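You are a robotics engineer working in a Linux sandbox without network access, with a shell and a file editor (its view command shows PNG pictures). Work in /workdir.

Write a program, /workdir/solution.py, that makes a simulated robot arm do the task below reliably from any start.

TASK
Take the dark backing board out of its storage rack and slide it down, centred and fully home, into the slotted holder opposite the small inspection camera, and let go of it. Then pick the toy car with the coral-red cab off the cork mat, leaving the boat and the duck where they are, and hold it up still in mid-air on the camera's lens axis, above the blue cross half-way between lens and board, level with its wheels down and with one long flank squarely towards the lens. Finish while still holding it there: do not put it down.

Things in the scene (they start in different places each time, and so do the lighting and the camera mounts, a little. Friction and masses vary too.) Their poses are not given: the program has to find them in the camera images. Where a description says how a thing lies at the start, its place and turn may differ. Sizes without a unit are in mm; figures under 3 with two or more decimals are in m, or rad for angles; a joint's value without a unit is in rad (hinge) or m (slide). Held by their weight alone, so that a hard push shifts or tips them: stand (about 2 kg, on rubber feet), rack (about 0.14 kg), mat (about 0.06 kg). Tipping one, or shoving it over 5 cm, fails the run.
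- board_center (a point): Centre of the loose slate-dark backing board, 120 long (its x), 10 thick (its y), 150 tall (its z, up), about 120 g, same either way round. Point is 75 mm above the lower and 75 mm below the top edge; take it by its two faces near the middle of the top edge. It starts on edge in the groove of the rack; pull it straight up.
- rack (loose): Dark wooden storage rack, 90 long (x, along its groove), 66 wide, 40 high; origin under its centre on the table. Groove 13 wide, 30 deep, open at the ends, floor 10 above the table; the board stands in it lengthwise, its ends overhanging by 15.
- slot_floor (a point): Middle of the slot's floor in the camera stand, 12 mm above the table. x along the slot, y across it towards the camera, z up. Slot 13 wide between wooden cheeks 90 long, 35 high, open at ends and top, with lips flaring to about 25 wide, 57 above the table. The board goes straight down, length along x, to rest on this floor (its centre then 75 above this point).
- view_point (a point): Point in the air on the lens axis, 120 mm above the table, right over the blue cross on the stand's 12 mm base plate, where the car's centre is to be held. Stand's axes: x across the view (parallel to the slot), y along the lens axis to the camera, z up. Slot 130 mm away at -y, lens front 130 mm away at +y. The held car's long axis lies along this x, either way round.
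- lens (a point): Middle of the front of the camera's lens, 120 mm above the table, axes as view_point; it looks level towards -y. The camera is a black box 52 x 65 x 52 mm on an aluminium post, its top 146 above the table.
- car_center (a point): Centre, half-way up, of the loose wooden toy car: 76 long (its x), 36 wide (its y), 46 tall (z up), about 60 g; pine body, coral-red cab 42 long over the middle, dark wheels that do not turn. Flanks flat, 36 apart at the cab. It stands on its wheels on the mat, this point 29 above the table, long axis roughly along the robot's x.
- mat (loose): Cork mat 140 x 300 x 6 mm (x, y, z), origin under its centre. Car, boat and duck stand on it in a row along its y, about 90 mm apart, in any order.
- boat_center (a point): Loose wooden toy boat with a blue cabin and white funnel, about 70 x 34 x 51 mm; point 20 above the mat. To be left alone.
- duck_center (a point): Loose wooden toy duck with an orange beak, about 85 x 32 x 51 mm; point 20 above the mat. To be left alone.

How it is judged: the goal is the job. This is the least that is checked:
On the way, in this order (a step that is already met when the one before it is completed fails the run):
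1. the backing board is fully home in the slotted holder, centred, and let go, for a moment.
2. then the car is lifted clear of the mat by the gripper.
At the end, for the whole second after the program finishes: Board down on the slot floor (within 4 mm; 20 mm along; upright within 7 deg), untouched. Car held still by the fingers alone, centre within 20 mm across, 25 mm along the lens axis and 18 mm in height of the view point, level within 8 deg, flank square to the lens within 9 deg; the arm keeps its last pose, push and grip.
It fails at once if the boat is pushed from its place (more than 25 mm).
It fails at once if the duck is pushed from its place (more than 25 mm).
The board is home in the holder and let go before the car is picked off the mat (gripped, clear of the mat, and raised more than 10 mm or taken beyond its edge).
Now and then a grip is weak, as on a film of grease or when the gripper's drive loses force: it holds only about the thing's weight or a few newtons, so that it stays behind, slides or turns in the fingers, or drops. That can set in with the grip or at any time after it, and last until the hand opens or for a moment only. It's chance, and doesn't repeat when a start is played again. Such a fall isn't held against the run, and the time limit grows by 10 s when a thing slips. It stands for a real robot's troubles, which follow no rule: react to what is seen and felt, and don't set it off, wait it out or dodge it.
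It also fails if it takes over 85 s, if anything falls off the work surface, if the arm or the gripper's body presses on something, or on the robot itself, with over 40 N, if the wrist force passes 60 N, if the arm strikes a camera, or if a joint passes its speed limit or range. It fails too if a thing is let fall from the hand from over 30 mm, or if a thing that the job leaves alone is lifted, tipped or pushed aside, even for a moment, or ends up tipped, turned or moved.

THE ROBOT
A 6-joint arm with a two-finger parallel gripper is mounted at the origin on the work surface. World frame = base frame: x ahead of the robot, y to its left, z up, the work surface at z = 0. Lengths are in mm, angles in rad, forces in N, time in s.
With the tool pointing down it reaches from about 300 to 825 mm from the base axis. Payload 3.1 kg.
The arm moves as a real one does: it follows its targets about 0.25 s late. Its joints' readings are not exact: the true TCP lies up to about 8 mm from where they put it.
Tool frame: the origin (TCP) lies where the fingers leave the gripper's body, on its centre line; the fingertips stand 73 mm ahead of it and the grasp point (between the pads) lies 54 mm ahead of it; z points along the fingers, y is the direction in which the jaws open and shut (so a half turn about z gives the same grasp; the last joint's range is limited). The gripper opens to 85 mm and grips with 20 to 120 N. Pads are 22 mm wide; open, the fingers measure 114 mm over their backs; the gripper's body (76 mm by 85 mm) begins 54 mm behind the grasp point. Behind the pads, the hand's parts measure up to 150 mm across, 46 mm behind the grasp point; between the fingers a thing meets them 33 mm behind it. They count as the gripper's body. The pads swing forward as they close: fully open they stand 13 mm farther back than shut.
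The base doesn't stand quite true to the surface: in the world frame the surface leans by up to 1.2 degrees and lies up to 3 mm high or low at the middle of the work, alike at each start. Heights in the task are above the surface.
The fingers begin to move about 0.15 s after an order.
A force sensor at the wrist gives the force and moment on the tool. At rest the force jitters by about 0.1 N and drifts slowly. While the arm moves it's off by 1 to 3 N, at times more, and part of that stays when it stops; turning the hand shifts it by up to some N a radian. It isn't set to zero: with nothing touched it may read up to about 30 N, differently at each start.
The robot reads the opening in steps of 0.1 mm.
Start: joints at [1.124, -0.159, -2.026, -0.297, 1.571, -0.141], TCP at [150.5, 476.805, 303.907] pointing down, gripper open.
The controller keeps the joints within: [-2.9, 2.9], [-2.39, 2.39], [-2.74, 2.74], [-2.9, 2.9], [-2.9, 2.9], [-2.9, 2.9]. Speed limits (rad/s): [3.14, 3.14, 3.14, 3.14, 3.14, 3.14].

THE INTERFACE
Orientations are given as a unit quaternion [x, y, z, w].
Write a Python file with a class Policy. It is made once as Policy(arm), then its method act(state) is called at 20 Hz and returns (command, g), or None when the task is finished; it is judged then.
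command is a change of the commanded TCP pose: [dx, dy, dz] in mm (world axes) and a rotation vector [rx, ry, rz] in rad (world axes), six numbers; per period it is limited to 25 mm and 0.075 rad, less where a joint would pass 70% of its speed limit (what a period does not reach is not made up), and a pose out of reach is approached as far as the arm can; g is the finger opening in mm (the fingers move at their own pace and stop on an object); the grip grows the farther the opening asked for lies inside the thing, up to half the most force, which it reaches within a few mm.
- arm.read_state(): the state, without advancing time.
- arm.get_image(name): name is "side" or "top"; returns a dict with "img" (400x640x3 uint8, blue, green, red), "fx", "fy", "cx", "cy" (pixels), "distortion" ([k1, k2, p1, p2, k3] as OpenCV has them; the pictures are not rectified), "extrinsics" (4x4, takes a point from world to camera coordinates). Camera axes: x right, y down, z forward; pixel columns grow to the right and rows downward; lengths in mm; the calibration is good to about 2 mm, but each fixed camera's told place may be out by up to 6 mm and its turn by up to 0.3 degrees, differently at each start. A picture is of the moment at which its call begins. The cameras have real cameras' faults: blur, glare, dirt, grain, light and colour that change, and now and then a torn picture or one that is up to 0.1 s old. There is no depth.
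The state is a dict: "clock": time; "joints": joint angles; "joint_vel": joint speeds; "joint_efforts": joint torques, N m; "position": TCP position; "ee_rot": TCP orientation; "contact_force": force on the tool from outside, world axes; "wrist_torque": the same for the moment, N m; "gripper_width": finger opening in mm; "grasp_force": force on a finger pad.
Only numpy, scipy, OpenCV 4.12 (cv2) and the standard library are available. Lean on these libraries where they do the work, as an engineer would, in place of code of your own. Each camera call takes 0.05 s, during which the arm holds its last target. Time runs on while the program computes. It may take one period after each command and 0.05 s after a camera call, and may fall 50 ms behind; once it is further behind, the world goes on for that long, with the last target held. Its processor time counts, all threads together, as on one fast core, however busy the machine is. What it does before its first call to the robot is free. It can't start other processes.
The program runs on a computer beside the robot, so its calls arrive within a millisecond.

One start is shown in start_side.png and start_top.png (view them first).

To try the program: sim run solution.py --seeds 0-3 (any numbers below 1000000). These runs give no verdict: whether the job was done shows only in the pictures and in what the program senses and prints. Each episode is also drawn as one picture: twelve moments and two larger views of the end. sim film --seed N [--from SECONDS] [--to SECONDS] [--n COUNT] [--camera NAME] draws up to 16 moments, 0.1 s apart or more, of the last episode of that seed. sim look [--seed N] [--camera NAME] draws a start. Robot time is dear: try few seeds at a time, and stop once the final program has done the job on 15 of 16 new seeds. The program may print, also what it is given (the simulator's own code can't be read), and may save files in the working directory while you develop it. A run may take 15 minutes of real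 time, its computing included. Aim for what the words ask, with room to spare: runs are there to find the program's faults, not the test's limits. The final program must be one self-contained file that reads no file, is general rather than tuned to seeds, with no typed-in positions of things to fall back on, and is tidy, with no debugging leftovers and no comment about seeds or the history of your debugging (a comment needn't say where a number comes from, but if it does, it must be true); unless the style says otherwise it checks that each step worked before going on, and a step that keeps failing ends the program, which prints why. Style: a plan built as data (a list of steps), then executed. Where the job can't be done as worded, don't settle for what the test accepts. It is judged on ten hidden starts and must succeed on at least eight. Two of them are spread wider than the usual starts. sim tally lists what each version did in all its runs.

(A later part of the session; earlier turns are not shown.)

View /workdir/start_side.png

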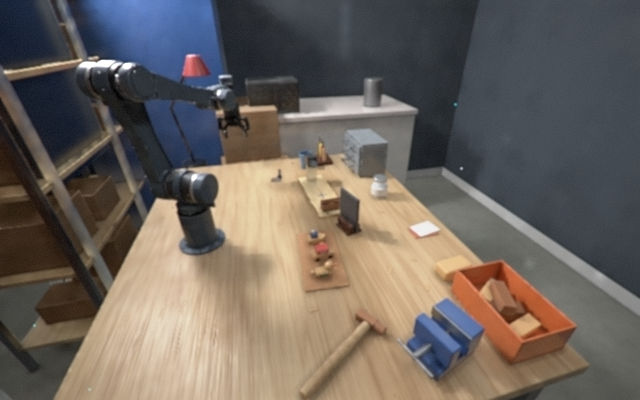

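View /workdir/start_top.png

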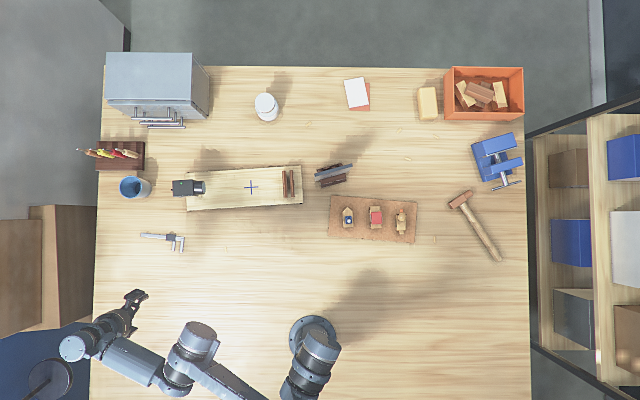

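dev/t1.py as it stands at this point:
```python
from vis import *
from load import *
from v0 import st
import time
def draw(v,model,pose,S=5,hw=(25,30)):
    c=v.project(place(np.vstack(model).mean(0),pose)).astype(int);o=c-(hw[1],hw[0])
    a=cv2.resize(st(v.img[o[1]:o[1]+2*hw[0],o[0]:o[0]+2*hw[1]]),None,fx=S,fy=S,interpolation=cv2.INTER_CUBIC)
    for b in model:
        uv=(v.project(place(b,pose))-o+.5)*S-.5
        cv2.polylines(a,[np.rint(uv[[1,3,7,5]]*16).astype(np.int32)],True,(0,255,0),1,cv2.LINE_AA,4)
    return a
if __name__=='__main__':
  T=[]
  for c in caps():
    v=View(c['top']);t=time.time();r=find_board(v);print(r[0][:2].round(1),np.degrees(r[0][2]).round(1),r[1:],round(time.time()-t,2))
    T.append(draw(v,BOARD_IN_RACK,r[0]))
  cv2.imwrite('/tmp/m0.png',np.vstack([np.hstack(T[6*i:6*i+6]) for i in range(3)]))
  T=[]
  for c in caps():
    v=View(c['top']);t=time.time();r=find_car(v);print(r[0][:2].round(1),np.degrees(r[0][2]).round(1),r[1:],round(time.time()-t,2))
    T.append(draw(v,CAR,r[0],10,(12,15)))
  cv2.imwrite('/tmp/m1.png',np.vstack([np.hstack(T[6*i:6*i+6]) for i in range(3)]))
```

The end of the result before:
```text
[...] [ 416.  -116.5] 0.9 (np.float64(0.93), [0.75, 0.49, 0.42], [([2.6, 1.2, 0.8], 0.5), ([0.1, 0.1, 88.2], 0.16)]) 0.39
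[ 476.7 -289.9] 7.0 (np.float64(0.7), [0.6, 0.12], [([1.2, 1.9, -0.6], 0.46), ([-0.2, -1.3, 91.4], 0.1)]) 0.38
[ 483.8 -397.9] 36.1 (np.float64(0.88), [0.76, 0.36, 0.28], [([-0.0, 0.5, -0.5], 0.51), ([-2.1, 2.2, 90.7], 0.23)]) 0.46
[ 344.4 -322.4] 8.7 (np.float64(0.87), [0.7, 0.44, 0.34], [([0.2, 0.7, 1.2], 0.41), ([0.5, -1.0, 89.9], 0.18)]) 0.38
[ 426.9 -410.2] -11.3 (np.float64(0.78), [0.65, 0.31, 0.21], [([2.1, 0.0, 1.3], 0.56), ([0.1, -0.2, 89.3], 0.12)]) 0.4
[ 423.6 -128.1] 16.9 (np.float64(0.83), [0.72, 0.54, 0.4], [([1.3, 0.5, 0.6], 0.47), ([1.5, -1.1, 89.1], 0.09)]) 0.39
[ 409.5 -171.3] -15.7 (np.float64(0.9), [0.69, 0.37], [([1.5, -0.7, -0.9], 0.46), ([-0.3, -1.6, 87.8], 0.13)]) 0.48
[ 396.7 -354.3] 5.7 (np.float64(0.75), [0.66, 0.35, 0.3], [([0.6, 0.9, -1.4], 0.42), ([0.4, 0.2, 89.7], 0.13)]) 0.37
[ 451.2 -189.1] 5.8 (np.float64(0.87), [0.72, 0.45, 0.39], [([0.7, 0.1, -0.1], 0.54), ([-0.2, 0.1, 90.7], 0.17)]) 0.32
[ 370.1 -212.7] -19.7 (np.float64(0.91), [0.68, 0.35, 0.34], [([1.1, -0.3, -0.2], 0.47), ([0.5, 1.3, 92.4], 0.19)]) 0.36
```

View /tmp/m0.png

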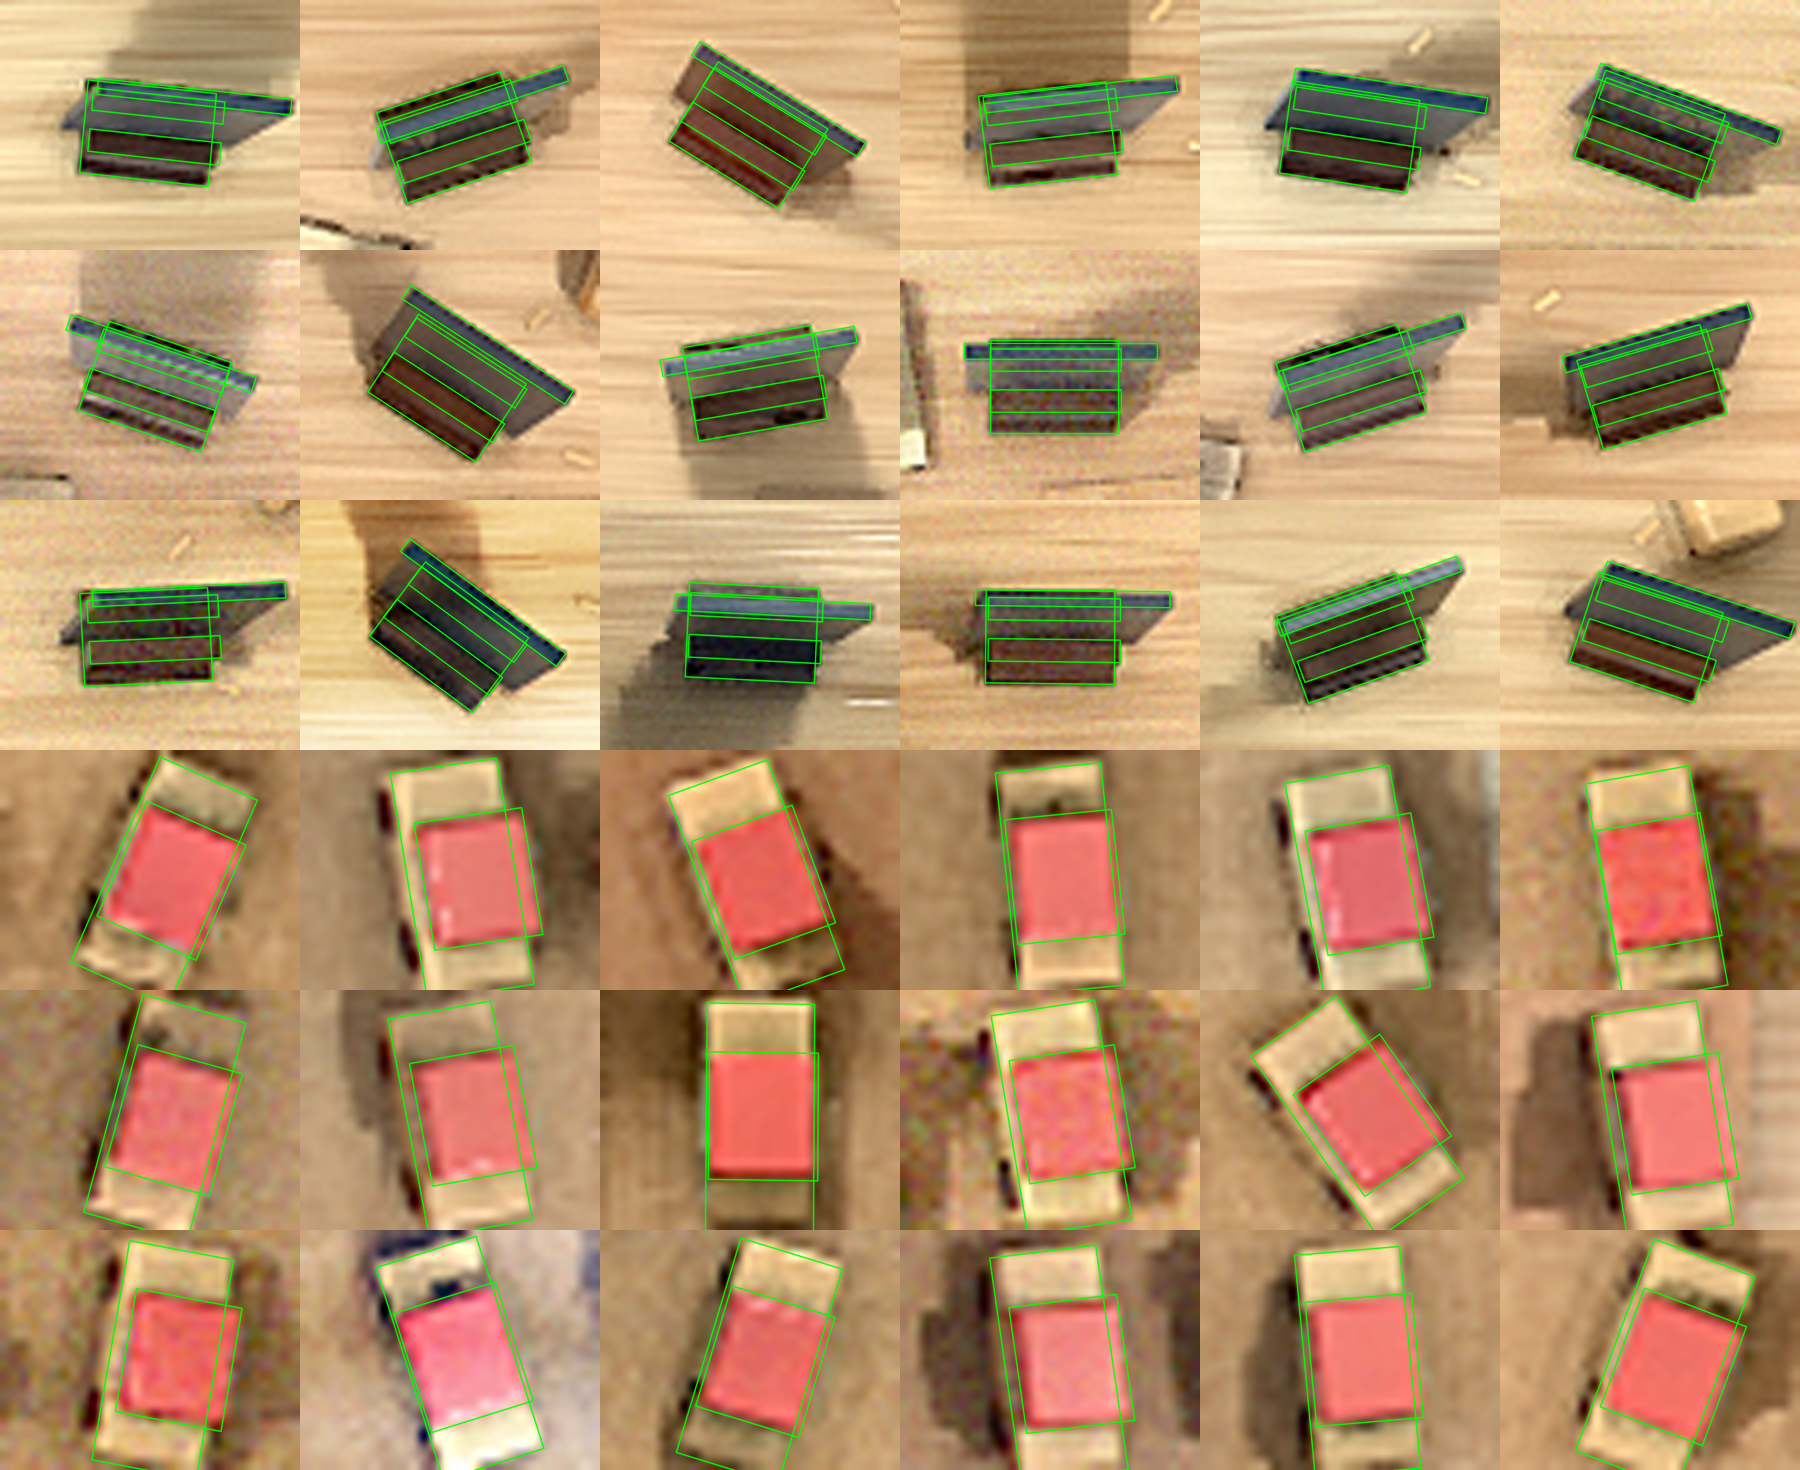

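```bash
cd /workdir/dev; cat >> vis.py <<'E'

CROSS = [box((-25, 25), (-1.5, 1.5), (12, 12.1)), box((-1.5, 1.5), (-25, 25), (12, 12.1))]
def stand_model(w=66,y0=-175,y1=225,a=7,b=17):
    return [box((-w, w), (y0, y1), (2, 12)), *CROSS,
         box((-45, 45), (-130-b, -130-a), (12, 57)), box((-45, 45), (-130+a, -130+b), (12, 57))]
STAND=stand_model()
def find_stand(view):
    b, g, r = cv2.split(view.log)
    blue = cv2.morphologyEx(b - r - 0.5 * g, cv2.MORPH_TOPHAT, np.ones((5, 5), np.uint8))
    xs, ys = np.arange(250, 830, 2.0), np.arange(-600, 600, 2.0)
    flat = view.plan(blue, (0, 0, 0), 12, xs, ys)
    grid = np.moveaxis(np.mgrid[-30:31:2, -30:31:2], 0, -1)
    best = (-1, None)
    for yaw in np.radians(np.arange(-45, 45, 6)):
        u = np.abs(grid @ turn(yaw)[:2, :2])
        cross = np.exp(-(u.min(-1) / 3) ** 2) * (u.max(-1) < 25)
        _, score, _, (j, i) = cv2.minMaxLoc(cv2.matchTemplate(flat, cross.astype(np.float32), cv2.TM_CCOEFF_NORMED))
        if score > best[0]:
            best = score, np.array([xs[i + 15], ys[j + 15], yaw])
    pose,q=view.fit(blue,CROSS,best[1])
    p2,q2=view.fit(view.log,STAND,pose)
    return p2,q2,best[0],q,(pose-p2)*(1,1,57.3)
E
cat > t2.py <<'E'
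from t1 import *
T=[];M=[];M2=[]
for c in caps():
    v=View(c['top']);t=time.time();r=find_stand(v);t=time.time()-t
    r2=find_stand(View(c['top'][:1]))
    print(r[0][:2].round(1),np.degrees(r[0][2]).round(2),np.round(r[1:4],2),r[4].round(1),round(t,2),((r2[0]-r[0])*(1,1,57.3)).round(2))
    T.append(draw(v,STAND,r[0],4,(34,75)))
    M.append(v.plan(v.log,r[0],12,np.arange(90,-90,-.33),np.arange(280,-200,-.33)))
    M2.append(v.plan(v.log,r[0],55,np.arange(90,-90,-.33),np.arange(280,-200,-.33)))
cv2.imwrite('/tmp/m0.png',np.vstack([np.hstack(T[3*i:3*i+3]) for i in range(6)]))
cv2.imwrite('/tmp/m1.png',np.vstack([st(np.exp(np.mean(M,0))),st(np.exp(np.mean(M2,0)))]))
E
OMP_NUM_THREADS=1 python3 t2.py
```

View /tmp/m0.png

View /tmp/m1.png

```text
[468.  250.3] 12.8 [0.34 0.93 0.93] [ 0.4 -0.3 -0.1] 1.95 [-0.03  0.05  0.11]
[483.2  70.6] -14.29 [0.13 0.93 0.94] [ 0.3 -0.9  0.4] 1.08 [-0.03  0.08 -0.05]
[498.1 159.9] -6.43 [0.25 0.91 0.94] [-0.2 -0.3  0.1] 1.31 [ 0.06  0.1  -0.01]
[554.8 180. ] -12.35 [0.33 0.9  0.91] [ 0.5 -0.  -0. ] 1.92 [ 0.    0.03 -0.02]
[498.2 233.4] -6.62 [0.25 0.91 0.94] [-0.1 -0.5 -0. ] 1.95 [ 0.01 -0.14 -0.08]
[479.3 272.5] -11.63 [0.28 0.87 0.9 ] [-0.2  0.2  0. ] 1.61 [-0.13  0.07 -0.06]
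[486.  156.2] -3.56 [0.21 0.92 0.94] [ 0.7  0.3 -0. ] 1.34 [0.1  0.08 0.12]
[547.1 234.1] 3.1 [0.25 0.91 0.96] [ 0.6 -0.6 -0.2] 1.86 [ 0.01 -0.07 -0.01]
[506.1 262.7] -7.51 [0.36 0.93 0.94] [-0.2 -0.3 -0.2] 1.96 [-0.13 -0.21 -0.13]
[586.8 198.4] 7.79 [0.37 0.86 0.86] [ 0.3 -0.7  0.6] 2.28 [-0.02 -0.22 -0.06]
[564.6 107.8] -10.21 [0.34 0.9  0.91] [ 0.6 -0.6  0.1] 1.93 [ 0.02  0.01 -0.06]
[457.6 199.6] -7.83 [0.26 0.9  0.91] [-0.1 -0.   0.4] 2.08 [-0.06  0.04 -0.04]
[503.6 147.8] 1.95 [0.29 0.92 0.94] [ 0.1 -0.1 -0. ] 1.34 [ 0.11 -0.07 -0.15]
[441.7 262.5] -13.3 [0.2  0.92 0.94] [ 0.1  0.1 -0. ] 0.84 [-0.3  -0.07  0.02]
[419.5 268.5] 8.56 [0.18 0.88 0.95] [-0.8  0.4  0.2] 1.14 [-0.09  0.03  0.  ]
[470.8  98.6] -4.34 [0.18 0.87 0.9 ] [ 0.  -0.7 -0.1] 1.28 [-0.07  0.2   0.04]
[520.1 256.7] -13.2 [0.23 0.91 0.95] [-0.3  0.1 -0.2] 1.79 [-0.   -0.09  0.02]
[461.  106.4] -3.82 [0.16 0.89 0.92] [ 0.3 -1.1  0.4] 1.37 [ 0.28  1.25 -0.14]
```

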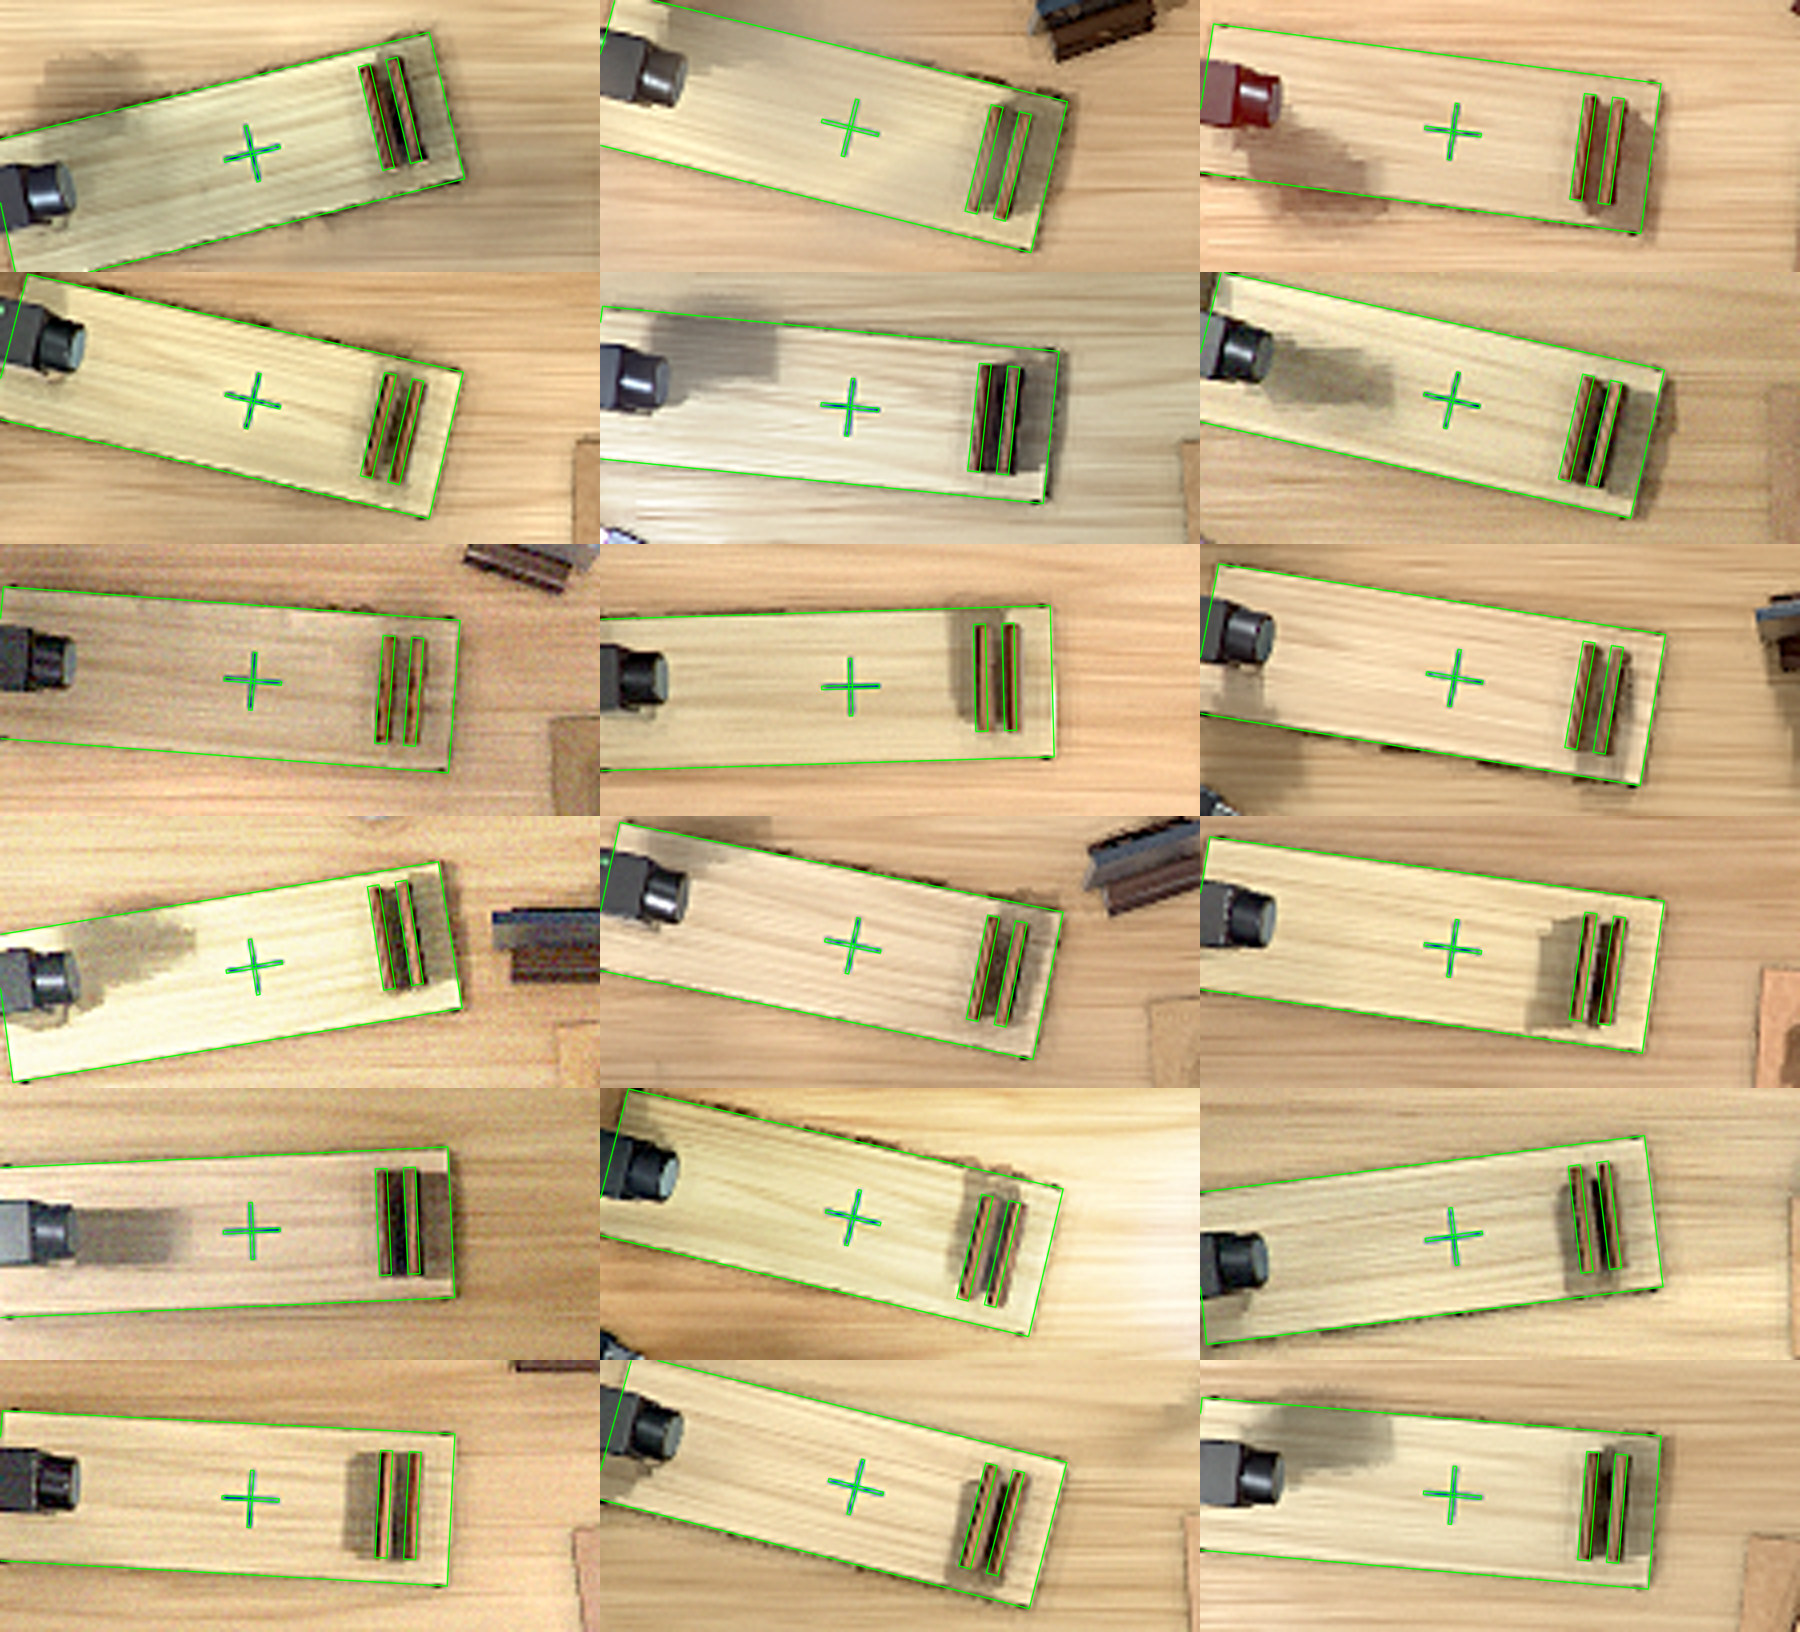

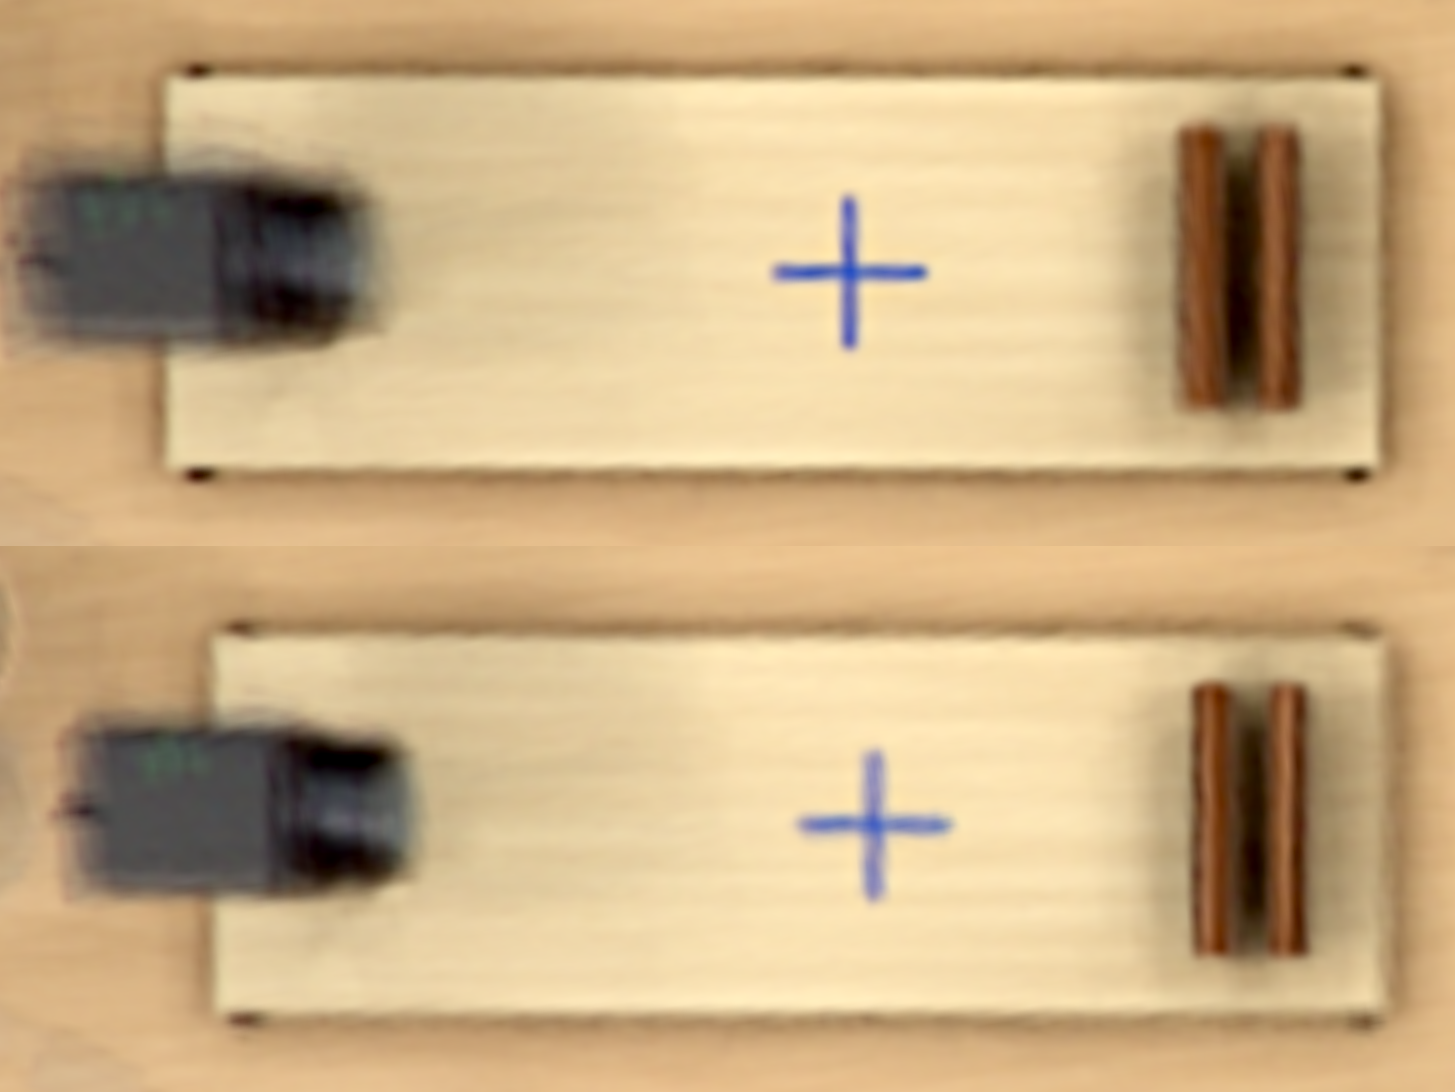

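```bash
cd /workdir/dev; cat > e1_tail.py <<'E'

import pickle,time
from scipy.spatial.transform import Rotation
DT=0.05
def down(yaw): return Rotation.from_euler('xz',[np.pi,yaw])
class Policy:
    def __init__(s,arm):
        s.arm=arm;s.run=s.main();s.g=85;s.log=[];s.tag=''
    def act(s,st):
        s.st=st
        c=next(s.run,None)
        s.log.append((s.tag,st,c,s.g))
        if c is None:
            pickle.dump(s.log,open('/workdir/dev/log_e1_%d.pk'%time.time(),'wb'));return None
        return c,s.g
    def wait(s,t):
        for _ in range(round(t/DT)): yield np.zeros(6)
    def move(s,p,yaw,v=300):
        for k in range(2):
            d=np.r_[p-s.st['position'],(down(yaw)*Rotation.from_quat(s.st['ee_rot']).inv()).as_rotvec()]
            n=int(max(np.linalg.norm(d[:3])/v,np.linalg.norm(d[3:])/0.8)*1.5/DT)+4
            u=np.linspace(0,1,n+1)
            for w in np.diff(u*u*(3-2*u)): yield d*w
            yield from s.wait(.6)
            print(s.tag,'err',(p-s.st['position']).round(2))
    def probe(s,d,dist,v):
        f0=s.st['contact_force'].copy()
        for k in range(int(dist/v/DT)):
            if -(s.st['contact_force']-f0)@d>4: break
            yield np.r_[d*v*DT,0,0,0]
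        s.hit=s.st['position'].copy()
        yield np.r_[-d*(v*.25+3),0,0,0]
        yield from s.wait(.6)
    def main(s):
        v=View([s.arm.get_image('top') for _ in range(3)])
        P=find_stand(v)[0];print(P,s.arm.read_state()['clock'])
        R=turn(P[2]);W=lambda x,y,z:place(np.array([x,y,z+73.]),P);L=lambda p:(R.T@(p-[P[0],P[1],73])).round(2)
        yaw=P[2]+np.pi/2
        s.g=0;s.tag='go'
        yield from s.move(W(0,-60,220),yaw)
        yield from s.move(W(0,-60,32),yaw)
        s.tag='z';yield from s.probe(-R[:,2],40,12);print('z',L(s.hit));z0=L(s.hit)[2]-12
        s.tag='go';yield from s.move(W(0,-82,z0+35),yaw)
        s.tag='y';yield from s.probe(-R[:,1],45,12);print('y',L(s.hit));y0=L(s.hit)[1]+130-29.5
        s.tag='go';yield from s.move(W(0,-85+y0,z0+45),yaw)
        yield from s.move(W(-80,-85+y0,z0+45),yaw)
        yield from s.move(W(-80,-120+y0,z0+40),yaw)
        s.tag='x-';yield from s.probe(R[:,0],45,20);print('x-',L(s.hit))
        s.tag='go';yield from s.move(W(-80,-120+y0,z0+80),yaw)
        yield from s.move(W(80,-120+y0,z0+80),yaw)
        yield from s.move(W(80,-120+y0,z0+40),yaw)
        s.tag='x+';yield from s.probe(-R[:,0],45,8);print('x+',L(s.hit))
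E
cat vis.py e1_tail.py > e1.py; cd ..; sim run dev/e1.py --seeds 0-0
cat > dev/plot.py <<'E'
import pickle,glob,sys,numpy as np
L=pickle.load(open(sorted(glob.glob('/workdir/dev/log_e1*'))[-1],'rb'))
np.set_printoptions(precision=2,suppress=True,linewidth=200)
for i,(tag,st,c,g) in enumerate(L):
    if (tag!='go' and (i%4==0 or (c is not None and any(np.linalg.norm(l[2][:3])>3 for l in L[max(i-5,0):i+7] if l[2] is not None and l[0]!='go')))) or (i<130 and i%3==0): print(tag,round(st['clock'],2),st['position'],st['contact_force'],st['wrist_torque'],round(st['gripper_width'],1),round(st['grasp_force'],1),None if c is None else c[:3])
E
python3 dev/plot.py
```

```text
seed 0: ran (33.78 s, 1.13 s of it while the program computed)
  peaks (forces smoothed over 0.04 s; joint_speed as a share of its limit): {'wrist_N': 27.73, 'joint_speed': 0.28}
  printed:
    [ 4.83194098e+02  7.06374452e+01 -2.50185766e-01] 1.2833
    go err [-0.17 -1.35 -1.68]
    go err [-0.51  0.16 -0.55]
    go err [-0.02  0.17 -0.18]
    go err [0.39 0.12 0.66]
    z [ -0.22 -60.07   8.91]
    go err [-0.61 -0.31 -1.13]
    go err [ 0.    0.18 -0.73]
    y [-3.0000e-02 -1.0067e+02  3.2180e+01]
    go err [-0.63 -0.78  0.24]
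    go err [-0.91 -0.97 -0.9 ]
    go err [0.38 0.89 0.67]
    go err [ 0.42 -0.35  0.07]
    go err [-0.23 -0.11 -0.48]
    go err [0.16 0.43 0.21]
    x- [ -63.45 -120.56   36.05]
    go err [0.6  0.15 0.35]
    go err [ 1.03 -0.61  0.65]
    go err [-0.47 -0.29 -0.88]
    go err [-0.54  0.08 -0.16]
    go err [-0.    0.04 -0.25]
    go err [0.27 0.39 0.54]
    x+ [  54.41 -120.47   36.6 ]
seed 0 drawn, picture: /workdir/pics/film_19_0.png
1 run
go 0.0 [150.18 475.66 302.17] [ 2.4   4.61 -7.73] [ 0.12 -0.14 -0.05] 85.4 0.0 [ 0.26 -0.38 -0.01]
go 1.43 [150.2  475.7  302.34] [ 2.43  4.55 -7.85] [ 0.11 -0.14 -0.05] 85.4 0.0 [ 1.75 -2.54 -0.05]
go 1.58 [150.84 475.08 304.93] [ 2.03  5.27 -7.84] [ 0.12 -0.13 -0.05] 66.3 0.0 [ 3.07 -4.47 -0.09]
go 1.73 [155.19 469.39 306.41] [ 2.71  5.56 -7.92] [ 0.12 -0.13 -0.06] 43.9 0.0 [ 4.24 -6.17 -0.12]
go 1.88 [163.28 457.49 305.46] [ 2.19  4.88 -8.15] [ 0.13 -0.1  -0.06] 20.2 0.0 [ 5.25 -7.64 -0.15]
go 2.03 [176.51 439.84 304.75] [ 3.49  5.32 -7.66] [ 0.11 -0.14 -0.06] 0.2 0.0 [ 6.1  -8.87 -0.18]
go 2.18 [191.87 418.24 304.49] [ 1.01  5.19 -8.36] [ 0.12 -0.12 -0.05] 0.0 0.0 [ 6.78 -9.88 -0.2 ]
go 2.33 [209.66 392.93 304.2 ] [ 2.62  6.6  -7.37] [ 0.12 -0.14 -0.04] 0.0 0.0 [  7.31 -10.65  -0.21]
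go 2.48 [229.6  364.46 303.79] [ 1.54  4.64 -7.97] [ 0.12 -0.12 -0.05] 0.0 0.0 [  7.69 -11.19  -0.22]
go 2.63 [251.21 333.52 303.26] [ 2.14  4.51 -7.78] [ 0.11 -0.14 -0.04] 0.0 0.0 [  7.9  -11.5   -0.23]
go 2.78 [274.01 300.8  302.63] [ 4.06  4.97 -9.68] [ 0.13 -0.13 -0.05] 0.0 0.0 [  7.95 -11.57  -0.23]
go 2.93 [297.48 266.96 301.9 ] [ 2.38  5.56 -7.47] [ 0.14 -0.12 -0.06] 0.0 0.0 [  7.84 -11.42  -0.23]
go 3.08 [321.13 232.66 301.17] [ 3.39  6.72 -6.49] [ 0.12 -0.12 -0.04] 0.0 0.0 [  7.58 -11.03  -0.22]
go 3.23 [343.38 198.2  300.59] [ 3.24  3.98 -7.17] [ 0.12 -0.13 -0.05] 0.0 0.0 [  7.16 -10.42  -0.21]
go 3.38 [363.76 164.55 295.67] [ 1.76  4.27 -9.2 ] [ 0.12 -0.12 -0.05] 0.0 0.0 [ 6.57 -9.57 -0.19]
go 3.53 [384.85 133.17 294.77] [ 3.55  4.63 -9.51] [ 0.13 -0.14 -0.06] 0.0 0.0 [ 5.83 -8.49 -0.17]
go 3.68 [404.47 104.15 294.32] [ 2.41  4.17 -7.34] [ 0.11 -0.14 -0.05] 0.0 0.0 [ 4.93 -7.17 -0.14]
go 3.83 [422.03  78.15 293.89] [ 3.38  4.27 -7.18] [ 0.11 -0.14 -0.05] 0.0 0.0 [ 3.87 -5.63 -0.11]
go 3.98 [437.06  55.78 293.5 ] [ 1.43  4.74 -6.93] [ 0.12 -0.14 -0.04] 0.0 0.0 [ 2.65 -3.86 -0.08]
go 4.13 [450.04  37.89 293.94] [ 2.43  2.2  -8.01] [ 0.11 -0.14 -0.04] 0.0 0.0 [ 1.27 -1.85 -0.04]
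go 4.28 [460.    24.96 294.42] [ 2.48  4.47 -7.63] [ 0.1  -0.15 -0.04] 0.0 0.0 [0. 0. 0.]
go 4.43 [465.39  17.71 294.43] [ 1.97  4.65 -7.81] [ 0.1  -0.14 -0.06] 0.0 0.0 [0. 0. 0.]
go 4.58 [467.52  15.01 294.53] [ 2.44  4.65 -7.88] [ 0.11 -0.13 -0.05] 0.0 0.0 [0. 0. 0.]
go 4.73 [468.26  14.14 294.63] [ 2.35  4.6  -7.61] [ 0.13 -0.13 -0.05] 0.0 0.0 [0. 0. 0.]
go 4.88 [468.51  13.85 294.68] [ 2.21  4.69 -7.73] [ 0.11 -0.14 -0.05] 0.0 0.0 [-0.03 -0.21 -0.26]
go 5.03 [468.62  13.72 294.67] [ 2.22  4.73 -7.87] [ 0.13 -0.13 -0.05] 0.0 0.0 [-0.03 -0.21 -0.26]
go 5.18 [468.78  13.53 294.14] [ 2.21  4.42 -7.94] [ 0.13 -0.14 -0.04] 0.0 0.0 [0. 0. 0.]
go 5.33 [468.83  12.81 293.73] [ 2.29  4.7  -7.86] [ 0.13 -0.13 -0.04] 0.0 0.0 [0. 0. 0.]
go 5.48 [468.84  12.49 293.59] [ 2.23  4.67 -7.7 ] [ 0.13 -0.13 -0.05] 0.0 0.0 [0. 0. 0.]
go 5.63 [468.85  12.37 293.56] [ 2.15  4.8  -7.72] [ 0.13 -0.13 -0.06] 0.0 0.0 [0. 0. 0.]
go 5.78 [468.85  12.31 293.53] [ 2.32  4.59 -7.66] [ 0.12 -0.14 -0.05] 0.0 0.0 [-0.01  0.   -5.17]
go 5.93 [469.64  12.21 292.38] [ 3.29  5.1  -6.71] [ 0.14 -0.15 -0.05] 0.0 0.0 [-0.03  0.01 -9.63]
go 6.08 [470.09  12.21 278.97] [ 2.27  5.38 -7.66] [ 0.12 -0.12 -0.05] 0.0 0.0 [ -0.03   0.01 -12.18]
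go 6.23 [470.82  12.14 254.08] [ 1.04  3.99 -6.9 ] [ 0.13 -0.14 -0.05] 0.0 0.0 [ -0.03   0.01 -12.82]
go 6.38 [471.62  12.05 220.94] [ 2.14  4.14 -7.53] [ 0.13 -0.14 -0.04] 0.0 0.0 [ -0.03   0.01 -11.55]
go 6.53 [472.04  11.98 184.67] [ 0.51  3.3  -7.45] [ 0.13 -0.14 -0.04] 0.0 0.0 [-0.02  0.01 -8.36]
go 6.68 [471.8   12.   150.92] [ 4.32  4.26 -6.97] [ 0.12 -0.15 -0.05] 0.0 0.0 [-0.01  0.   -3.26]
go 6.83 [470.95  12.11 125.34] [ 2.94  3.97 -7.59] [ 0.14 -0.14 -0.06] 0.0 0.0 [0. 0. 0.]
go 6.98 [470.18  12.12 112.35] [ 2.51  4.7  -7.56] [ 0.12 -0.14 -0.05] 0.0 0.0 [0. 0. 0.]
go 7.13 [469.19  12.23 107.43] [ 1.98  4.9  -7.29] [ 0.13 -0.14 -0.06] 0.0 0.0 [0. 0. 0.]
go 7.28 [468.59  12.3  105.69] [ 2.5   4.71 -7.8 ] [ 0.12 -0.14 -0.05] 0.0 0.0 [0. 0. 0.]
go 7.43 [468.28  12.35 105.02] [ 2.33  4.77 -7.69] [ 0.13 -0.15 -0.05] 0.0 0.0 [-0.01  0.06 -0.06]
go 7.58 [468.12  12.37 104.72] [ 2.61  4.69 -7.73] [ 0.12 -0.13 -0.04] 0.0 0.0 [0. 0. 0.]
go 7.73 [468.02  12.38 104.49] [ 2.45  4.85 -7.63] [ 0.12 -0.15 -0.05] 0.0 0.0 [0. 0. 0.]
z 8.28 [467.97  12.39 104.33] [ 2.5   4.74 -7.73] [ 0.13 -0.14 -0.05] 0.0 0.0 [-0.  -0.  -0.6]
z 8.48 [467.96  12.39 103.2 ] [ 2.28  4.58 -7.38] [ 0.12 -0.14 -0.05] 0.0 0.0 [-0.  -0.  -0.6]
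z 8.68 [467.94  12.39 101.09] [ 2.32  4.45 -7.9 ] [ 0.12 -0.14 -0.04] 0.0 0.0 [-0.  -0.  -0.6]
z 8.88 [467.95  12.39  98.77] [ 2.22  4.69 -7.84] [ 0.13 -0.14 -0.05] 0.0 0.0 [-0.  -0.  -0.6]
z 9.08 [467.95  12.39  96.38] [ 1.86  4.34 -7.42] [ 0.12 -0.13 -0.05] 0.0 0.0 [-0.  -0.  -0.6]
z 9.28 [467.96  12.38  93.99] [ 2.39  4.6  -7.57] [ 0.14 -0.13 -0.05] 0.0 0.0 [-0.  -0.  -0.6]
z 9.48 [467.96  12.39  91.59] [ 2.21  4.58 -7.43] [ 0.12 -0.14 -0.05] 0.0 0.0 [-0.  -0.  -0.6]
z 9.68 [467.97  12.51  89.2 ] [ 2.5   4.55 -7.46] [ 0.13 -0.14 -0.05] 0.0 0.0 [-0.  -0.  -0.6]
z 9.88 [467.97  12.49  86.79] [ 2.19  4.48 -7.7 ] [ 0.12 -0.13 -0.05] 0.0 0.0 [-0.  -0.  -0.6]
z 10.03 [467.98  12.5   85.  ] [ 2.4   5.21 -8.05] [ 0.12 -0.14 -0.05] 0.0 0.0 [-0.  -0.  -0.6]
z 10.08 [467.98  12.49  84.4 ] [ 2.43  4.93 -7.67] [ 0.14 -0.14 -0.04] 0.0 0.0 [-0.  -0.  -0.6]
z 10.13 [467.97  12.5   83.8 ] [ 2.56  4.89 -8.11] [ 0.13 -0.14 -0.06] 0.0 0.0 [-0.  -0.  -0.6]
z 10.18 [467.97  12.49  83.2 ] [ 2.31  5.   -7.72] [ 0.13 -0.13 -0.04] 0.0 0.0 [-0.  -0.  -0.6]
z 10.23 [467.97  12.49  82.6 ] [ 1.82  5.   -7.6 ] [ 0.12 -0.14 -0.05] 0.0 0.0 [-0.  -0.  -0.6]
z 10.28 [468.    12.49  82.04] [ 0.76  4.61 -4.25] [ 0.16  0.11 -0.04] -0.0 2.1 [-0.  -0.  -0.6]
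z 10.33 [468.11  12.5   81.91] [-7.74  5.41  5.82] [ 0.34  1.86 -0.03] -0.0 6.9 [0. 0. 6.]
z 10.38 [468.15  12.5   81.79] [-16.15   6.42  16.01] [ 0.56  3.45 -0.03] -0.0 11.9 [0. 0. 0.]
z 10.43 [468.26  12.48  81.81] [-12.93   6.58  13.61] [ 0.56  2.89 -0.01] 0.0 10.6 [0. 0. 0.]
z 10.48 [468.3   12.48  81.83] [-11.18   5.97  12.26] [ 0.43  2.52 -0.02] 0.0 10.0 [0. 0. 0.]
z 10.53 [468.27  12.48  81.87] [-9.12  5.98  8.29] [ 0.44  2.11 -0.01] 0.0 8.0 [0. 0. 0.]
z 10.58 [468.21  12.47  81.95] [-4.18  5.41  2.  ] [ 0.32  1.14 -0.03] 0.0 4.8 [0. 0. 0.]
z 10.68 [468.06  12.47  82.08] [ 4.33  4.48 -5.41] [ 0.12 -0.49 -0.06] 0.0 0.9 [0. 0. 0.]
z 10.88 [467.28  12.58  82.47] [ 2.27  4.59 -7.47] [ 0.12 -0.15 -0.04] 0.0 0.0 [0. 0. 0.]
y 12.88 [462.83  -9.13 105.59] [ 2.28  4.92 -7.67] [ 0.13 -0.14 -0.05] 0.0 0.0 [-0.15 -0.58 -0.  ]
y 13.08 [462.33 -10.52 105.18] [ 2.82  4.82 -7.53] [ 0.13 -0.14 -0.05] 0.0 0.0 [-0.15 -0.58 -0.  ]
y 13.28 [461.59 -12.61 104.58] [ 2.22  4.67 -8.07] [ 0.11 -0.15 -0.05] 0.0 0.0 [-0.15 -0.58 -0.  ]
y 13.48 [461.05 -14.89 104.29] [ 1.88  5.1  -7.75] [ 0.14 -0.14 -0.05] 0.0 0.0 [-0.15 -0.58 -0.  ]
y 13.68 [460.36 -17.18 103.82] [ 2.63  4.85 -7.71] [ 0.12 -0.15 -0.05] 0.0 0.0 [-0.15 -0.58 -0.  ]
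y 13.88 [459.92 -19.53 104.43] [ 2.01  4.53 -7.89] [ 0.13 -0.14 -0.06] 0.0 0.0 [-0.15 -0.58 -0.  ]
y 14.08 [459.55 -21.9  105.01] [ 2.21  5.   -7.26] [ 0.14 -0.14 -0.05] 0.0 0.0 [-0.15 -0.58 -0.  ]
y 14.28 [458.96 -24.34 105.12] [ 2.37  4.75 -7.75] [ 0.12 -0.14 -0.05] 0.0 0.0 [-0.15 -0.58 -0.  ]
y 14.33 [458.81 -24.91 105.13] [ 2.35  4.87 -7.5 ] [ 0.12 -0.14 -0.04] 0.0 0.0 [-0.15 -0.58 -0.  ]
y 14.38 [458.66 -25.5  105.13] [ 2.43  4.41 -7.75] [ 0.13 -0.14 -0.05] 0.0 0.0 [-0.15 -0.58 -0.  ]
y 14.43 [458.51 -26.08 105.14] [ 2.3   4.78 -8.19] [ 0.12 -0.13 -0.05] 0.0 0.0 [-0.15 -0.58 -0.  ]
y 14.48 [458.37 -26.62 105.13] [ 2.33  5.06 -7.62] [ 0.21 -0.17 -0.05] 0.0 0.4 [-0.15 -0.58 -0.  ]
y 14.53 [458.3  -26.77 105.17] [ 3.87  7.78 -8.09] [ 0.66 -0.4  -0.03] 0.0 1.5 [-0.15 -0.58 -0.  ]
y 14.58 [458.24 -26.89 105.18] [ 5.2  10.15 -9.14] [ 1.15 -0.66 -0.01] 0.0 2.9 [1.49 5.81 0.  ]
y 14.63 [458.16 -27.03 105.19] [ 5.75 11.62 -9.4 ] [ 1.47 -0.78 -0.01] 0.0 3.7 [0. 0. 0.]
y 14.68 [458.04 -27.3  105.16] [ 4.32 10.84 -8.26] [ 1.32 -0.54 -0.03] 0.0 3.3 [0. 0. 0.]
y 14.73 [458.04 -27.29 105.16] [ 4.39 10.78 -8.29] [ 1.29 -0.51 -0.03] 0.0 3.2 [0. 0. 0.]
y 14.78 [458.04 -27.29 105.17] [ 4.32 10.72 -8.37] [ 1.25 -0.52 -0.03] 0.0 3.1 [0. 0. 0.]
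y 14.83 [458.04 -27.28 105.16] [ 4.2  10.45 -8.57] [ 1.23 -0.53 -0.03] 0.0 3.0 [0. 0. 0.]
y 14.88 [458.04 -27.21 105.16] [ 4.22  8.71 -9.  ] [ 0.95 -0.54 -0.02] 0.0 2.3 [0. 0. 0.]
y 15.08 [458.01 -26.76 105.15] [ 2.08  4.97 -7.71] [ 0.12 -0.15 -0.06] 0.0 0.0 [0. 0. 0.]
x- 20.68 [375.74 -26.41 109.63] [ 2.56  4.71 -7.79] [ 0.13 -0.14 -0.06] 0.0 0.0 [ 0.97 -0.25  0.  ]
x- 20.88 [375.22 -26.26 108.  ] [ 2.54  4.56 -7.73] [ 0.13 -0.15 -0.05] 0.0 0.0 [ 0.97 -0.25  0.  ]
x- 21.08 [378.27 -26.95 107.96] [ 2.61  4.23 -7.63] [ 0.12 -0.15 -0.05] 0.0 0.0 [ 0.97 -0.25  0.  ]
x- 21.28 [383.11 -28.19 108.95] [ 2.26  5.34 -7.59] [ 0.12 -0.14 -0.06] 0.0 0.0 [ 0.97 -0.25  0.  ]
x- 21.43 [386.33 -29.03 109.24] [ 2.14  4.89 -7.63] [ 0.12 -0.15 -0.05] 0.0 0.0 [ 0.97 -0.25  0.  ]
x- 21.48 [387.36 -29.3  109.3 ] [ 2.01  4.65 -7.77] [ 0.12 -0.14 -0.04] 0.0 0.0 [ 0.97 -0.25  0.  ]
x- 21.53 [388.37 -29.57 109.34] [ 1.66  5.07 -7.57] [ 0.13 -0.14 -0.04] 0.0 0.0 [ 0.97 -0.25  0.  ]
x- 21.58 [389.37 -29.83 109.37] [ 1.9   5.05 -7.96] [ 0.12 -0.15 -0.04] 0.0 0.0 [ 0.97 -0.25  0.  ]
x- 21.63 [390.37 -30.08 109.4 ] [ 2.34  4.86 -7.81] [ 0.14 -0.14 -0.06] 0.0 0.0 [ 0.97 -0.25  0.  ]
x- 21.68 [391.36 -30.34 109.42] [ 2.    5.3  -7.69] [ 0.16 -0.08 -0.04] -0.0 0.2 [ 0.97 -0.25  0.  ]
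x- 21.73 [391.88 -30.46 109.05] [-6.06  6.81 -1.55] [ 0.47  1.28 -0.05] -0.0 4.3 [-7.75  1.98 -0.  ]
x- 21.78 [392.64 -30.71 108.95] [-6.11  7.31 -0.46] [ 0.46  1.32 -0.06] -0.0 4.5 [0. 0. 0.]
x- 21.83 [393.29 -30.93 109.06] [-4.04  6.34 -2.27] [ 0.39  1.04 -0.05] -0.0 3.7 [0. 0. 0.]
x- 21.88 [393.26 -30.92 109.06] [-4.21  6.52 -2.15] [ 0.42  0.98 -0.05] -0.0 3.5 [0. 0. 0.]
x- 21.93 [393.25 -30.92 109.09] [-3.91  6.44 -2.76] [ 0.4   0.96 -0.04] -0.0 3.3 [0. 0. 0.]
x- 21.98 [393.21 -30.91 109.29] [-3.84  6.26 -6.31] [ 0.38  0.93 -0.04] -0.0 3.1 [0. 0. 0.]
x- 22.08 [392.74 -30.83 109.66] [ 2.01  4.6  -7.98] [ 0.15 -0.07 -0.04] -0.0 0.2 [0. 0. 0.]
x- 22.28 [390.79 -30.18 109.8 ] [ 2.31  4.89 -7.77] [ 0.14 -0.14 -0.07] 0.0 0.0 [0. 0. 0.]
x+ 28.48 [530.67 -65.98 109.36] [ 2.22  4.7  -7.54] [ 0.12 -0.14 -0.04] 0.0 0.0 [-0.39  0.1  -0.  ]
x+ 28.68 [529.74 -65.72 108.5 ] [ 2.56  4.79 -7.53] [ 0.13 -0.16 -0.06] 0.0 0.0 [-0.39  0.1  -0.  ]
x+ 28.88 [528.04 -65.28 106.93] [ 1.79  4.39 -7.62] [ 0.13 -0.14 -0.06] 0.0 0.0 [-0.39  0.1  -0.  ]
x+ 29.08 [526.77 -64.93 107.86] [ 2.42  4.83 -7.53] [ 0.12 -0.14 -0.05] 0.0 0.0 [-0.39  0.1  -0.  ]
x+ 29.28 [525.47 -64.6  108.93] [ 2.07  4.47 -7.86] [ 0.12 -0.14 -0.05] 0.0 0.0 [-0.39  0.1  -0.  ]
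x+ 29.48 [523.99 -64.21 109.28] [ 2.53  4.9  -7.8 ] [ 0.12 -0.14 -0.04] 0.0 0.0 [-0.39  0.1  -0.  ]
x+ 29.68 [522.46 -63.82 109.36] [ 2.25  4.76 -8.09] [ 0.13 -0.14 -0.04] 0.0 0.0 [-0.39  0.1  -0.  ]
x+ 29.88 [520.92 -63.41 109.38] [ 2.53  4.71 -7.87] [ 0.13 -0.14 -0.05] 0.0 0.0 [-0.39  0.1  -0.  ]
x+ 30.08 [519.37 -63.01 109.38] [ 2.52  4.63 -7.71] [ 0.13 -0.14 -0.05] 0.0 0.0 [-0.39  0.1  -0.  ]
x+ 30.28 [517.82 -62.61 109.38] [ 2.69  4.8  -7.64] [ 0.12 -0.14 -0.06] 0.0 0.0 [-0.39  0.1  -0.  ]
x+ 30.48 [516.27 -62.2  109.38] [ 2.46  4.7  -7.66] [ 0.13 -0.14 -0.05] 0.0 0.0 [-0.39  0.1  -0.  ]
x+ 30.68 [514.72 -61.79 109.38] [ 2.23  4.59 -7.44] [ 0.12 -0.14 -0.04] 0.0 0.0 [-0.39  0.1  -0.  ]
x+ 30.88 [513.17 -61.39 109.38] [ 2.37  4.71 -7.56] [ 0.12 -0.14 -0.04] 0.0 0.0 [-0.39  0.1  -0.  ]
x+ 31.08 [511.62 -60.99 109.38] [ 2.48  4.56 -7.64] [ 0.14 -0.14 -0.05] 0.0 0.0 [-0.39  0.1  -0.  ]
x+ 31.28 [510.07 -60.58 109.37] [ 2.44  5.16 -7.96] [ 0.12 -0.15 -0.07] 0.0 0.0 [-0.39  0.1  -0.  ]
x+ 31.48 [508.52 -60.17 109.38] [ 2.17  4.68 -7.36] [ 0.13 -0.16 -0.04] 0.0 0.0 [-0.39  0.1  -0.  ]
x+ 31.53 [508.14 -60.08 109.38] [ 2.65  4.75 -7.41] [ 0.13 -0.14 -0.05] 0.0 0.0 [-0.39  0.1  -0.  ]
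x+ 31.58 [507.75 -59.97 109.38] [ 2.19  4.7  -7.77] [ 0.13 -0.15 -0.05] 0.0 0.0 [-0.39  0.1  -0.  ]
x+ 31.63 [507.36 -59.87 109.38] [ 2.4   4.95 -7.57] [ 0.11 -0.14 -0.05] 0.0 0.0 [-0.39  0.1  -0.  ]
x+ 31.68 [506.97 -59.78 109.38] [ 2.49  4.89 -7.64] [ 0.13 -0.15 -0.04] 0.0 0.0 [-0.39  0.1  -0.  ]
x+ 31.73 [506.58 -59.67 109.37] [ 2.5   5.03 -7.35] [ 0.13 -0.14 -0.04] 0.0 0.0 [-0.39  0.1  -0.  ]
x+ 31.78 [506.29 -59.6  109.45] [ 4.49  4.48 -8.78] [ 0.03 -0.49 -0.05] -0.0 0.9 [-0.39  0.1  -0.  ]
x+ 31.83 [506.09 -59.55 109.6 ] [  7.02   3.96 -10.7 ] [-0.08 -0.99 -0.06] -0.0 2.3 [ 4.84 -1.24  0.  ]
x+ 31.88 [505.71 -59.49 109.58] [  6.33   3.72 -10.37] [-0.08 -0.93 -0.07] -0.0 2.1 [0. 0. 0.]
x+ 31.93 [505.54 -59.45 109.57] [  5.91   3.47 -10.17] [-0.11 -0.82 -0.05] -0.0 1.9 [0. 0. 0.]
x+ 31.98 [505.53 -59.49 109.56] [  6.06   4.04 -10.09] [-0.02 -0.84 -0.06] -0.0 1.8 [0. 0. 0.]
x+ 32.03 [505.53 -59.54 109.56] [ 6.2   4.49 -9.89] [ 0.07 -0.84 -0.07] -0.0 1.8 [0. 0. 0.]
x+ 32.08 [505.53 -59.55 109.55] [  6.23   4.58 -10.  ] [ 0.07 -0.84 -0.06] -0.0 1.8 [0. 0. 0.]
x+ 32.28 [507.81 -60.17 110.74] [ 2.55  4.81 -7.91] [ 0.13 -0.14 -0.06] 0.0 0.0 [0. 0. 0.]
x+ 32.48 [508.49 -60.36 109.87] [ 2.35  5.06 -7.48] [ 0.12 -0.14 -0.04] 0.0 0.0 None
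```

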